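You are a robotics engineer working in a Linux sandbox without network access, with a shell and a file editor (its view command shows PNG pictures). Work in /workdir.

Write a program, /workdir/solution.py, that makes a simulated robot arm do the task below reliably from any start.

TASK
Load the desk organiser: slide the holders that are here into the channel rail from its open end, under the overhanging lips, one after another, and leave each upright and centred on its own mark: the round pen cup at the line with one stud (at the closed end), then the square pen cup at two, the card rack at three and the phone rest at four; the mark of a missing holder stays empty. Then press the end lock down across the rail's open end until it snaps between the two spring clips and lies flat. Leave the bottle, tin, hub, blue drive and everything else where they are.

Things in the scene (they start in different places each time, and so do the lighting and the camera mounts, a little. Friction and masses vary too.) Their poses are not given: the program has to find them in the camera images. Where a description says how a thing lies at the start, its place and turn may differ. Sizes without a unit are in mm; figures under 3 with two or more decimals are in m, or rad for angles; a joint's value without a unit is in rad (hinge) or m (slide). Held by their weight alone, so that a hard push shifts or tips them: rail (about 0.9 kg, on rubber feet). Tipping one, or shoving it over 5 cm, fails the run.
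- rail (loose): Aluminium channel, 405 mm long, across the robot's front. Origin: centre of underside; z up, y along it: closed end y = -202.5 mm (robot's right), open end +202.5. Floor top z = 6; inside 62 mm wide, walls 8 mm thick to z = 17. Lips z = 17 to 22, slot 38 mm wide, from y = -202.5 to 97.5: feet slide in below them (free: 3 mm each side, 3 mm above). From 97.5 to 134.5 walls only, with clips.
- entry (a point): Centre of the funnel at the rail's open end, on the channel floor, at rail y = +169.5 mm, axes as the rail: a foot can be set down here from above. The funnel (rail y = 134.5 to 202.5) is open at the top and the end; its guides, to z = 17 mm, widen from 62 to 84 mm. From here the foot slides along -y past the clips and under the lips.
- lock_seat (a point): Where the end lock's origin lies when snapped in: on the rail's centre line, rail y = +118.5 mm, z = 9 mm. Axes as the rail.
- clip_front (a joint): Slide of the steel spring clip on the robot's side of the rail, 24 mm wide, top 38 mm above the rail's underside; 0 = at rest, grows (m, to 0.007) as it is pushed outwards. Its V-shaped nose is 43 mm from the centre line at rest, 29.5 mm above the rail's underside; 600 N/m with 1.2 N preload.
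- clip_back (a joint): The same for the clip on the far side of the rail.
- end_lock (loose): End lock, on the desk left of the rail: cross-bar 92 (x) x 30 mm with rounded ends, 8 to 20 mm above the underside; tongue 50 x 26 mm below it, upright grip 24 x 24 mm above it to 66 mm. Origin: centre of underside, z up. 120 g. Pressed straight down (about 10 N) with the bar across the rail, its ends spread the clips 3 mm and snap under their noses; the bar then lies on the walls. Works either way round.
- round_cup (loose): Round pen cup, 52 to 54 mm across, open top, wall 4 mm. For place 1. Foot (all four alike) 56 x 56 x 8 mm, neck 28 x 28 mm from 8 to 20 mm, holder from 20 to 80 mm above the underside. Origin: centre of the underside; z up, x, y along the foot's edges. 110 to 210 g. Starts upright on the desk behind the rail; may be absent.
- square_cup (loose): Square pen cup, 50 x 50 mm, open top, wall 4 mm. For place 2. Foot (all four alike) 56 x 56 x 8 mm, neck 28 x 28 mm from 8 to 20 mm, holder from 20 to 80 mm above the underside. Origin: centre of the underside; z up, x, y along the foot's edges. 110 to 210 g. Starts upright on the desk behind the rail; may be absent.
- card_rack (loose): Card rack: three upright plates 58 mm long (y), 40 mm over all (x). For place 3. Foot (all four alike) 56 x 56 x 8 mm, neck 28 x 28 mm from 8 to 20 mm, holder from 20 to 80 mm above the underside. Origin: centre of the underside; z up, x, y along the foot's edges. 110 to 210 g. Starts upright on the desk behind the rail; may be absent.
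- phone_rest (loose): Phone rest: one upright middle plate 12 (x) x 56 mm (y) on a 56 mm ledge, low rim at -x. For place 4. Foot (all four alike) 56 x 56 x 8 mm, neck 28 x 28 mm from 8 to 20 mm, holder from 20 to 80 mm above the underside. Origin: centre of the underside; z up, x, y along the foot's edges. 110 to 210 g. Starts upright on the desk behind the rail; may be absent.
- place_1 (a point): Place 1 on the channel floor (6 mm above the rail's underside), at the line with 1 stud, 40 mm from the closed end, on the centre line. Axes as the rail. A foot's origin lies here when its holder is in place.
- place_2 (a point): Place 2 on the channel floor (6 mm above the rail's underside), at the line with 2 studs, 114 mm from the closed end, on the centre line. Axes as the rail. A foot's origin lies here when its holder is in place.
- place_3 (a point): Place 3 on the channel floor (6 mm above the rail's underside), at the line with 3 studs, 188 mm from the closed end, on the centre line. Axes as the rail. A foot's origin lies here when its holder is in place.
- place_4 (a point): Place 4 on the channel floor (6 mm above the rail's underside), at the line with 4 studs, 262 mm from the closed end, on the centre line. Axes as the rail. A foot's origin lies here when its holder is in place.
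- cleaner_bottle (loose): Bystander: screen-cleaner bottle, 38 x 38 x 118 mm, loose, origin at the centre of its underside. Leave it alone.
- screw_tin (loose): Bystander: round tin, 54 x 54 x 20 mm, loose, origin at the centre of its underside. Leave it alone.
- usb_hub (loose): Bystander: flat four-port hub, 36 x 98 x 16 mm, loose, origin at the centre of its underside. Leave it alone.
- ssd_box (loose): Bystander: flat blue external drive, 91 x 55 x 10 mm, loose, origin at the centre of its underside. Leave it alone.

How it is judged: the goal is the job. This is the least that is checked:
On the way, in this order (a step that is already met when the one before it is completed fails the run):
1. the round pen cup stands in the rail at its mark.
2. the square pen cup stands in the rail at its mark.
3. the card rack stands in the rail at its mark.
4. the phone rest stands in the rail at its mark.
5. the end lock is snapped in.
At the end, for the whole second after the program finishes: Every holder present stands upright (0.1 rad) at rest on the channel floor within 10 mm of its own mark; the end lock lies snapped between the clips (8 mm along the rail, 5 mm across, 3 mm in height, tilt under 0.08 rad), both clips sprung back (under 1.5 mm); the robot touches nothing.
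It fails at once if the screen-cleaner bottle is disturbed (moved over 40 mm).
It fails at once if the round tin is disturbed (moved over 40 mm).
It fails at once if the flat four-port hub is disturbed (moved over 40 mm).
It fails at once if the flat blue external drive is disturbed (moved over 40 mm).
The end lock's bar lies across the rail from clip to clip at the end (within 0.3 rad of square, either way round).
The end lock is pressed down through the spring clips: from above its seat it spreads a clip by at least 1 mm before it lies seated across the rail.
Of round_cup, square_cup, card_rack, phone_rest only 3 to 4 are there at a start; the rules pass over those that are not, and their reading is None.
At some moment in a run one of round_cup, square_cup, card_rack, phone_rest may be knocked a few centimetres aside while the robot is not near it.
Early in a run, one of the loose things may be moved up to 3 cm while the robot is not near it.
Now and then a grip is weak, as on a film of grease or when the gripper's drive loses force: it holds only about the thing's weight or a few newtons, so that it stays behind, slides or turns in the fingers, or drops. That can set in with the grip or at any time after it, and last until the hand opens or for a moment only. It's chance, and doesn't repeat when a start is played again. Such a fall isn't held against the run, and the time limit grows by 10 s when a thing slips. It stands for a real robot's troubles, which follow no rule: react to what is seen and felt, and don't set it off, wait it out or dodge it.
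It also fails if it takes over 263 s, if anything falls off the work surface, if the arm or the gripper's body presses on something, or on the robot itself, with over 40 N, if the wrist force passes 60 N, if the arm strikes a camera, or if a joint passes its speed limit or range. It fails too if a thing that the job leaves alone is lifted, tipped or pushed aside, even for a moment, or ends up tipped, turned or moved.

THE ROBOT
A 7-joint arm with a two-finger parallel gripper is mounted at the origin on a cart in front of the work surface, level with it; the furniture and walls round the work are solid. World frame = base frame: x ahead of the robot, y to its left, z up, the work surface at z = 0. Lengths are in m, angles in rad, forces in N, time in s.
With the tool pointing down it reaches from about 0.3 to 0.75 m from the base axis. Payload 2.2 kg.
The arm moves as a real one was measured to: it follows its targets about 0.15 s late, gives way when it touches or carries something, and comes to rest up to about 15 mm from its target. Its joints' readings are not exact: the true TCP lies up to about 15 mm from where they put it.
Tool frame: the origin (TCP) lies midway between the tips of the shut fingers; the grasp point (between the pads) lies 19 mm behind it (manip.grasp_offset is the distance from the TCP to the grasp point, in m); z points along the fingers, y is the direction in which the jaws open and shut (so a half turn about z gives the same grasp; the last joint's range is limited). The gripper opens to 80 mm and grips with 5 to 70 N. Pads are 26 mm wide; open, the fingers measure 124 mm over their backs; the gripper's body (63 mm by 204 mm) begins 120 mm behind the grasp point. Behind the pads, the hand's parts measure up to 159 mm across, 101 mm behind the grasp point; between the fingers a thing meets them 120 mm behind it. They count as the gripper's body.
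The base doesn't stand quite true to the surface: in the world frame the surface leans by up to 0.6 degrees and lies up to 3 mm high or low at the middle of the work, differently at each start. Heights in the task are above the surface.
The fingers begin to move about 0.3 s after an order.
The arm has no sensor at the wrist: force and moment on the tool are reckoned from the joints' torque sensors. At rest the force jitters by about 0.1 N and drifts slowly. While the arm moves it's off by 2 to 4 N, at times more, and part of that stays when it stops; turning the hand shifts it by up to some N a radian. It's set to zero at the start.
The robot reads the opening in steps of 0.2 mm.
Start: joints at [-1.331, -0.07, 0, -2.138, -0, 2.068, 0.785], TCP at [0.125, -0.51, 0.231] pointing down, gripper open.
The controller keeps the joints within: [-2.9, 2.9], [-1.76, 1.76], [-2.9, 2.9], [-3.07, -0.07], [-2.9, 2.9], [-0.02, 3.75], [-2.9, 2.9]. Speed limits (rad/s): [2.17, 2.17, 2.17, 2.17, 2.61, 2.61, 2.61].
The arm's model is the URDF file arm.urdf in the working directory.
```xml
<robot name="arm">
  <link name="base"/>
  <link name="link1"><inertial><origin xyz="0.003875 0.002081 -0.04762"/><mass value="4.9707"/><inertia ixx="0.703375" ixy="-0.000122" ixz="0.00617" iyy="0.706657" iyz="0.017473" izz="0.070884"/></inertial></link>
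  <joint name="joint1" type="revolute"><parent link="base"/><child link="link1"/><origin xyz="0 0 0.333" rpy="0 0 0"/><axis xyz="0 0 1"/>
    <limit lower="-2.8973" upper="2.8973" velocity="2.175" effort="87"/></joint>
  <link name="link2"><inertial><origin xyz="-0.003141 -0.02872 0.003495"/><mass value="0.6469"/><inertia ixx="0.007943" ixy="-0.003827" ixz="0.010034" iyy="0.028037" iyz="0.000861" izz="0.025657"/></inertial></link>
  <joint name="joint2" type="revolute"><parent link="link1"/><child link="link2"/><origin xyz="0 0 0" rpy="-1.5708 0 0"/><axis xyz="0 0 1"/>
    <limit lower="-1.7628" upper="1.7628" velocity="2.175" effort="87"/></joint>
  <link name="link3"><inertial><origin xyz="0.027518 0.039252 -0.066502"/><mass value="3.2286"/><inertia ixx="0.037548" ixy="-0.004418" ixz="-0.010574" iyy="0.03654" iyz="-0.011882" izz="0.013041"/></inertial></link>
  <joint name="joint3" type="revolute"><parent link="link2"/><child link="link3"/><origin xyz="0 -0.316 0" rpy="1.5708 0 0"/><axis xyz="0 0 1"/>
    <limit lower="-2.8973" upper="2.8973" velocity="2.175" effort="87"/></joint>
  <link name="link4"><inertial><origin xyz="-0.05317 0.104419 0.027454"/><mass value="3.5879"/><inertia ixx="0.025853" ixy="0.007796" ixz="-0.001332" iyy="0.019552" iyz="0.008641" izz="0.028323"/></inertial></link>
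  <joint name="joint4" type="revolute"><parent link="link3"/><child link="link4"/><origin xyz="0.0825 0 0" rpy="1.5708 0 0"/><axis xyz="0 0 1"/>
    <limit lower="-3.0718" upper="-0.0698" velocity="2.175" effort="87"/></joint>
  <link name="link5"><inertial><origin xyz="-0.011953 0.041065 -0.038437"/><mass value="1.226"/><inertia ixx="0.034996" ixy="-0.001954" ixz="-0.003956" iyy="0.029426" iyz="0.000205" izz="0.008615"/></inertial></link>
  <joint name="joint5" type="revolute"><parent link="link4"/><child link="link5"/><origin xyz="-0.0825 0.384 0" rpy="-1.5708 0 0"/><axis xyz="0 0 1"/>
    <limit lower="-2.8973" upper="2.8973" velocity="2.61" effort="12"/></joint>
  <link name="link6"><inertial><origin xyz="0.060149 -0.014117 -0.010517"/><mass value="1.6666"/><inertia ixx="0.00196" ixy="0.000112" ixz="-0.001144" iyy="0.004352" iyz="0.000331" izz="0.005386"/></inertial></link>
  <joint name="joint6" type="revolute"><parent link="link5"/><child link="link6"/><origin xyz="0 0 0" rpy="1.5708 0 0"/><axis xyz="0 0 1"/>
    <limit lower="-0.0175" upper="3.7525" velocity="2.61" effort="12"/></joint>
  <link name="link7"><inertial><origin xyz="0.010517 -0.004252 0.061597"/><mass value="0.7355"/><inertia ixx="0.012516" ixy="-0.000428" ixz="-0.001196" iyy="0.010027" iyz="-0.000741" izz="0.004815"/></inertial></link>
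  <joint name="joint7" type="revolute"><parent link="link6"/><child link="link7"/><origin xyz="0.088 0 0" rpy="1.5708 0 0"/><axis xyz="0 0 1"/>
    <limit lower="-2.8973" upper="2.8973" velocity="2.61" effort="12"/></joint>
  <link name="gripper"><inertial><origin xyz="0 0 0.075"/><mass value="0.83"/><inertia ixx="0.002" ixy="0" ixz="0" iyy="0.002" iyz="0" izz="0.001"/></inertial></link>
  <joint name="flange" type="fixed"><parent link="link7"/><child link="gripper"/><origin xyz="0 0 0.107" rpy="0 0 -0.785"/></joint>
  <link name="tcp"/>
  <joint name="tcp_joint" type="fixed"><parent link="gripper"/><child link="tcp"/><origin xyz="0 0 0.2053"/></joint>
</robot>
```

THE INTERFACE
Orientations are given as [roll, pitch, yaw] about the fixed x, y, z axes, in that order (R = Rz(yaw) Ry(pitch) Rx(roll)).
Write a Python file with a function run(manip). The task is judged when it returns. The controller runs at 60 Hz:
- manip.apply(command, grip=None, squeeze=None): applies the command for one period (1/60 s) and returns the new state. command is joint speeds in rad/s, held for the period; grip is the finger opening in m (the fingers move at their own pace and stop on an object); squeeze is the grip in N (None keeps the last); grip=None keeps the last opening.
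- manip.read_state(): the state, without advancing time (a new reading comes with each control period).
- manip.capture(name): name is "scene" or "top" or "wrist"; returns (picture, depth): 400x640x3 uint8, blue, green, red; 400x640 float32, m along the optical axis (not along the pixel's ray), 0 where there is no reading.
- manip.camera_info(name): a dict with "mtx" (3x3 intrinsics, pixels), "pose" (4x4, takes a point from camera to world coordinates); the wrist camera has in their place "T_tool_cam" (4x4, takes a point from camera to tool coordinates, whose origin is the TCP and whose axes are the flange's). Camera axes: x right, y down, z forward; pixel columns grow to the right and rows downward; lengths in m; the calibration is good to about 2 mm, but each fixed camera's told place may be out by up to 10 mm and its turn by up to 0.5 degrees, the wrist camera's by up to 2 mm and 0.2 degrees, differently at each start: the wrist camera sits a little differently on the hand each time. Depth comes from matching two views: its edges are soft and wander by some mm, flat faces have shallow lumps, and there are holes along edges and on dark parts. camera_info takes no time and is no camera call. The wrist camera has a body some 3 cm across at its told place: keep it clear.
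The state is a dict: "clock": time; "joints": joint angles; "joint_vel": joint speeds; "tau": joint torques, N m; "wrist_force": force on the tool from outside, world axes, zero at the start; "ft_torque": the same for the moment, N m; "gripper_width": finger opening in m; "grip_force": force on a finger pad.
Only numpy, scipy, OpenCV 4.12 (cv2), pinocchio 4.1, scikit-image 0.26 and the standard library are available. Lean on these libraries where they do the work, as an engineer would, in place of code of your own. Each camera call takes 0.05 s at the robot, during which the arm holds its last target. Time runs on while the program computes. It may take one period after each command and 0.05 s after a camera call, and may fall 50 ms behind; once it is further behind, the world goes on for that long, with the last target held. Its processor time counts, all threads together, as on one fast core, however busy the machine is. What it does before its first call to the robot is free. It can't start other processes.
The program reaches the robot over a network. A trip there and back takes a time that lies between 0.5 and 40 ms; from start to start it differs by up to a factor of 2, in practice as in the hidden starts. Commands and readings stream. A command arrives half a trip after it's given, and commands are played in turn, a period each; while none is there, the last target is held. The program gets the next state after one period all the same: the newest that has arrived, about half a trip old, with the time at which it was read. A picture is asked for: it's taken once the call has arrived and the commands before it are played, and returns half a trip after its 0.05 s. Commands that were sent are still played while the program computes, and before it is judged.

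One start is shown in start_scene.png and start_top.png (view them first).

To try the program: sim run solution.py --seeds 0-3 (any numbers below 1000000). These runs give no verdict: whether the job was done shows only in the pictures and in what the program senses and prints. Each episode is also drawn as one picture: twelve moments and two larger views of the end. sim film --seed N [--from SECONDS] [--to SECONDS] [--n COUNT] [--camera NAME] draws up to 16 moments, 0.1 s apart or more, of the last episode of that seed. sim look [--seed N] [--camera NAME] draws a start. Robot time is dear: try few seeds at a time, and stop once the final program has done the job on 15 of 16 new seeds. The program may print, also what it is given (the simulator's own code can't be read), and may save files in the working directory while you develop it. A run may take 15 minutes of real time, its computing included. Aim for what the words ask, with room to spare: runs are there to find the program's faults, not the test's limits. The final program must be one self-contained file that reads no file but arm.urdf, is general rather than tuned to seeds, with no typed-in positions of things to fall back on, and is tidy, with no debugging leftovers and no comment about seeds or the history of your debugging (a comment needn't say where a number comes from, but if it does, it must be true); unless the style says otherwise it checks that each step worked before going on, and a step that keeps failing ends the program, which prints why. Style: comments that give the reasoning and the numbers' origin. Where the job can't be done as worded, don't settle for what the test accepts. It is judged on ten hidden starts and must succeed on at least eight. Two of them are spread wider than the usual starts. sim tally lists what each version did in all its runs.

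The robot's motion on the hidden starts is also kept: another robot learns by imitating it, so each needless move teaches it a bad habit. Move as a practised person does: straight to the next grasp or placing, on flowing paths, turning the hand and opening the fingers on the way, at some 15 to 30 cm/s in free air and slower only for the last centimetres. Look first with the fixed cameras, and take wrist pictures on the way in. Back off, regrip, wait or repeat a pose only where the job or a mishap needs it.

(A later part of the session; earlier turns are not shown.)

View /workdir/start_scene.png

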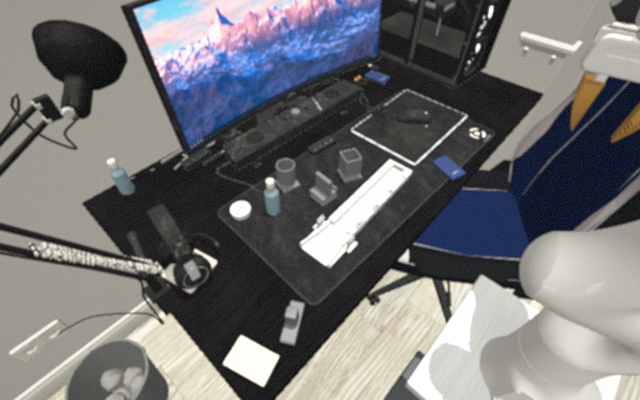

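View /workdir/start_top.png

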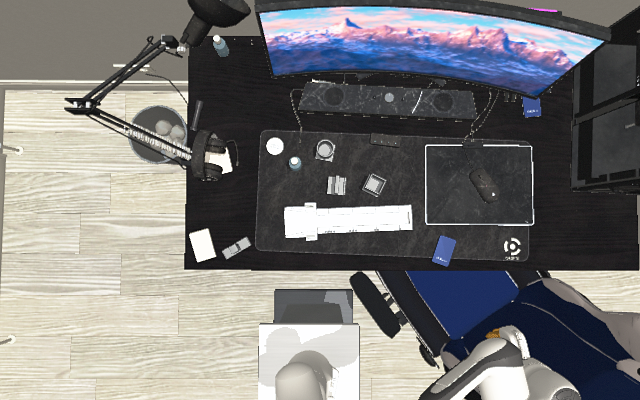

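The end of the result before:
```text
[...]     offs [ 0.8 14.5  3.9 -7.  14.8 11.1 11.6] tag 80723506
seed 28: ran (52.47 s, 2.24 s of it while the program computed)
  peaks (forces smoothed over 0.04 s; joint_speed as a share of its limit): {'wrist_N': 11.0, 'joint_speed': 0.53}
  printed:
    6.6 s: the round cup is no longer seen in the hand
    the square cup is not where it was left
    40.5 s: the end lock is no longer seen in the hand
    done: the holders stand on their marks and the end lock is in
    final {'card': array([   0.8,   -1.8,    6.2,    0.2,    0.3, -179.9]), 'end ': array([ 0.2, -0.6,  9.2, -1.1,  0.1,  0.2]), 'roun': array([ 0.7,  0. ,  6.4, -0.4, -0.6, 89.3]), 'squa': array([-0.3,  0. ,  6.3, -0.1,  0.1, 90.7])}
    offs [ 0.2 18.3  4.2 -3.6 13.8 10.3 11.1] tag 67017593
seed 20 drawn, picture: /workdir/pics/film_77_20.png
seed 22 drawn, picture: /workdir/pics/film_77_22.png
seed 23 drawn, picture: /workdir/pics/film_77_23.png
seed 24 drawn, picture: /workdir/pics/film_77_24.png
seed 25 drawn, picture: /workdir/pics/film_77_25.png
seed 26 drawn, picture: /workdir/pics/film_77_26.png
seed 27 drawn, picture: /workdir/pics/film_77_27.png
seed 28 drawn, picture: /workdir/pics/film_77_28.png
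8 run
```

```bash
cd /workdir; grep -c "interim 1" data/r_{944458661,940918277,989349656,990679751,31044295,28141457,80723506,67017593}.txt; grep -c "WAY NOT" data/r_{944458661,940918277,989349656,990679751,31044295,28141457,80723506,67017593}.txt; awk '$1>27 && $1<33' data/r_940918277.txt | cut -c1-220; echo; awk '$1>12 && $1<36' data/r_28141457.txt | awk '{print $1,$2,$NF}' | tr '\n' ';'; echo; awk '$1>5 && $1<22' data/r_80723506.txt | cut -c1-200;  sim film --seed 27 --from 5 --to 20 --n 16
```

View /workdir/pics/film_77_22.png

```text
data/r_944458661.txt:0
data/r_940918277.txt:0
data/r_989349656.txt:0
data/r_990679751.txt:3
data/r_31044295.txt:0
data/r_28141457.txt:0
data/r_80723506.txt:3
data/r_67017593.txt:0
data/r_944458661.txt:0
data/r_940918277.txt:0
data/r_989349656.txt:0
data/r_990679751.txt:0
data/r_31044295.txt:0
data/r_28141457.txt:0
data/r_80723506.txt:0
data/r_67017593.txt:0
27.72 PICKED card rack w 37.9
27.72   travel [(0.0, np.float64(0.62), [0.0, 0.0, 59.0]), (0.35, np.float64(1.36), [-197.0, 123.0, 0.0]), (np.float64(1.59), np.float64(0.41), [0.0, 0.0, -26.0])] 6ms
28.11  look#27 rail [ 453.3 -131.5   -3.3   -0.2    0.4    1.9] part [193.9  49.4  19.7  -0.3   0.4  97.8] hand [  0.3   0.2  44.  179.8  -0.  -90.1] rail:92/0.98 card:283/0.92 48ms
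28.23  look#28 rail [ 452.8 -131.6   -3.2   -0.2    0.4    2. ] part [193.9  49.5  45.   -0.2   0.3  97.9] hand [  0.3  -0.3  44.  179.8   0.1 -90.3] rail:168/0.98 card:281/0.94 27ms
28.48  look#29 rail [ 452.9 -131.5   -3.    -0.2    0.4    2. ] part [177.8  60.8  60.1   0.1   0.4 104.1] hand [  0.5  -0.   44.  179.7  -0.1 -90.1] rail:270/1.00 card:277/0.92 31ms
28.72  look#30 rail [ 452.9 -131.6   -3.    -0.2    0.4    2. ] part [132.4  92.   58.5   0.    0.5 124.2] hand [  0.5   0.1  43.9 179.8  -0.2 -90.2] rail:402/0.99 card:280/0.92 29ms
28.97  look#31 rail [ 452.9 -131.7   -3.    -0.2    0.4    2.1] part [ 77.7 128.3  59.5   0.    0.3 147. ] hand [  0.5  -0.4  43.9 179.8  -0.1 -90. ] rail:469/0.98 card:279/0.92 25ms
29.22  look#32 rail [ 452.7 -131.4   -3.    -0.2    0.4    2.2] part [ 28.8 149.8  30.8  20.5   1.8 177.2] hand [ -11.5    3.    72.6 -159.7   -1.7  -98.5] rail:335/0.99 card:41/0.19 card:51/0.23 card:167/0.95 38ms
29.45 MISHAP in look the card rack is no longer seen in the hand
30.33  look#34 rail [ 452.9 -131.5   -2.8   -0.2    0.4    2. ] rail:303/0.99 card:69/0.20 card:139/0.26 card:54/0.18 rail:272/0.97 21ms
30.33   track card rack False [   4.1  167.4   36.6   20.5    1.8 -172. ] card:34/0.15 5ms
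31.08  look#35 rail [ 452.9 -131.5   -2.8   -0.2    0.4    2. ] rail:414/0.99 17ms
31.08   row [] {'ro': -163, 'sq': -89}  4ms
31.28   find card rack 477 [ 16.  149.3  31.9  -0.9 -67.4  12.2] card:111/0.14 card:477/0.91 card:267/0.65 card:219/0.39 card:300/0.51 card:293/0.68 card:57/0.33 182ms
31.28   travel [(0.0, np.float64(0.72), [-19.0, -78.0, 0.0]), (np.float64(0.29), np.float64(0.43), [0.0, 0.0, -10.0])] 4ms
32.15  look#36 rail [ 453.  -131.5   -2.8   -0.2    0.4    2. ] rail:405/0.99 17ms
32.15   row [] {'ro': -163, 'sq': -89}  5ms
32.35   find card rack 482 [ 15.8 149.3  31.9  -0.9 -67.6  12.6] card:482/0.96 card:481/0.96 card:313/0.67 card:239/0.54 card:302/0.52 card:148/0.50 card:242/0.44 188ms
32.35 MISHAP in choose_grasp there is no room to take hold of the card rack
32.35 MISHAP in pick there is no room to take hold of the card rack
32.80  look#37 rail [ 452.9 -131.5   -2.7   -0.2    0.4    2. ] rail:404/0.97 19ms
32.80   row [] {'ro': -163, 'sq': -89}  2ms

12.89 look#11 47ms;13.65 look#12 34ms;14.37 look#13 39ms;15.08 look#14 37ms;15.80 look#15 47ms;16.68 look#16 21ms;16.68 RELEASED 0.4])};16.68 grasp 0ms;16.68 travel 1ms;17.69 look#17 32ms;17.69 track 16ms;17.69 grasp 4ms;18.19 look#18 25ms;18.19 track 14ms;18.19 grasp 0ms;19.52 PICKED 48.0;19.52 travel 7ms;19.92 look#19 27ms;20.94 look#20 28ms;21.74 look#21 27ms;22.48 look#22 30ms;23.20 look#23 31ms;24.21 look#24 21ms;24.21 RELEASED 89.9])};24.21 grasp 1ms;24.21 travel 5ms;25.86 look#25 25ms;25.86 track 19ms;25.86 grasp 4ms;26.36 look#26 23ms;26.36 track 20ms;26.36 grasp 4ms;27.69 PICKED 37.9;27.69 travel 5ms;28.08 look#27 28ms;29.38 look#28 29ms;30.18 look#29 25ms;30.91 look#30 26ms;31.35 look#31 29ms;32.12 look#32 18ms;32.12 RELEASED 89.9])};32.12 grasp 2ms;32.12 travel 3ms;33.09 look#33 25ms;33.09 track 16ms;33.09 grasp 4ms;33.59 look#34 59ms;33.66 track 17ms;33.66 grasp 0ms;35.01 PICKED 10.0;35.01 travel 5ms;35.40 look#35 29ms;
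5.59 MISHAP in look the round cup is no longer seen in the hand
6.47  look#7 rail [ 476.7 -132.8   -0.4    0.3   -0.3    2.1] rail:513/0.93 rail:536/0.99 roun:81/0.09 roun:86/0.10 roun:106/0.13 rail:464/0.98 22ms
6.47   track round cup False [ 13.5 140.3  62.3  -0.6   0.   90. ] roun:0/0.00 0ms
7.22  look#8 rail [ 476.3 -132.2   -0.9    0.3   -0.2    2.1] rail:687/0.99 18ms
7.22   row [] {}  4ms
7.43   find round cup 0 [ 13.5 140.3  62.3  -0.6   0.   90. ] roun:0/0.00 roun:189/0.20 roun:89/0.12 roun:204/0.18 roun:130/0.13 roun:163/0.15 184ms
7.49   row [] {} rail:898/0.94 8ms
7.71   find round cup 516 [85.3 75.8 27.1 92.2  2.8 83.3] roun:0/0.00 roun:316/0.80 roun:516/0.89 roun:516/0.89 roun:316/0.80 roun:177/0.28 195ms
7.71   travel [(0.0, np.float64(1.03), [120.0, -109.0, 0.0]), (np.float64(0.41), np.float64(0.62), [0.0, 0.0, -9.0])] 3ms
8.89  look#10 rail [ 476.1 -131.1   -1.3    0.3   -0.2    2.1] rail:616/0.97 21ms
8.89   row [] {}  1ms
9.09   find round cup 409 [85.9 74.9 27.6 89.9  0.8 83.6] roun:409/1.00 roun:405/0.99 roun:405/0.99 roun:292/0.63 roun:298/0.63 roun:166/0.26 187ms
9.09   grasp round cup yaw 176 open 79 interim 1 lean 0.55 19ms
9.09   travel [(0.0, np.float64(2.03), [11.0, 37.0, 0.0]), (np.float64(0.81), np.float64(1.22), [0.0, 0.0, -69.0])] 4ms
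10.38  look#11 rail [ 476.8 -131.1   -1.     0.3   -0.3    2.2] rail:884/0.93 rail:891/0.94 53ms
10.43   track round cup True [86.  74.  27.9 89.7  0.2 83.4] roun:393/0.98 9ms
10.43   grasp round cup yaw 176 open 79 interim 1 lean 0.55 16ms
10.95  look#12 rail [ 476.8 -131.1   -0.9    0.3   -0.3    2.2] rail:936/0.98 21ms
10.95   track round cup True [85.9 73.8 27.5 89.8  0.4 83.8] roun:467/0.92 8ms
10.95   grasp round cup yaw 176 open 79 interim 1 lean 0.55 16ms
12.37 PICKED round cup w 49.8
12.51   travel [(0.0, np.float64(0.84), [0.0, 0.0, 110.0]), (0.55, np.float64(4.08), [-98.0, 219.0, 0.0]), (np.float64(2.78), np.float64(1.85), [0.0, 0.0, -49.0])] 8ms
12.91  look#13 rail [ 477.1 -130.9   -1.     0.3   -0.3    2.2] part [87.1 73.7 42.7 89.2  0.3 84. ] hand [  53.    -0.5   15.  -122.2   -0.    89.7] rail:880/0.98 roun:427/0.97 39ms
16.85  look#14 rail [ 477.5 -130.3    0.6    0.3   -0.3    2.2] part [ 36.6 289.2  28.2   4.8   1.1  60.6] hand [  53.3   -0.7   13.9 -121.8    0.2   89.8] rail:814/0.97 roun:425/0.97 33ms
17.93  look#15 rail [ 477.5 -130.3    0.6    0.3   -0.3    2.2] rail:562/0.93 rail:558/0.90 49ms
17.99 RELEASED roun:195/0.98 {}
17.99   grasp round cup yaw 149 open 79 interim 0 lean 0.03 1ms
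17.99   travel [(0.0, np.float64(0.59), [0.0, 0.0, 53.0]), (0.0, np.float64(2.34), [-14.0, 7.0, 0.0]), (np.float64(0.94), np.float64(1.4), [0.0, 0.0, 0.0])] 2ms
19.61  look#16 rail [ 477.2 -130.    -0.1    0.3   -0.2    2.3] rail:791/0.97 24ms
19.61   track round cup True [ 36.6 299.1  -0.5   0.2  -0.   58. ] roun:668/0.94 23ms
19.61   grasp round cup yaw 150 open 79 interim 0 lean 0.01 3ms
20.11  look#17 rail [ 477.1 -130.    -0.2    0.3   -0.2    2.3] rail:662/0.98 23ms
20.11   track round cup True [ 36.9 298.9  -0.5   0.1  -0.1  61.4] roun:589/0.90 21ms
20.11   grasp round cup yaw 154 open 79 interim 0 lean 0.01 4ms
21.49 PICKED round cup w 50.0
21.49   travel [(0.0, np.float64(0.49), [0.0, 0.0, 37.0]), (0.35, np.float64(1.07), [-32.0, -120.0, 0.0]), (np.float64(1.28), 0.3, [0.0, 0.0, -5.0])] 4ms
21.89  look#18 rail [ 477.1 -130.1   -0.1    0.3   -0.2    2.2] part [ 36.9 298.6  19.1   0.2   0.1  60.1] hand [ -0.1  -0.9  43.7 180.   -0.3  91.3] rail:544/0.99 roun:614/0.91 39ms
picture: /workdir/pics/part_2_27.png
```

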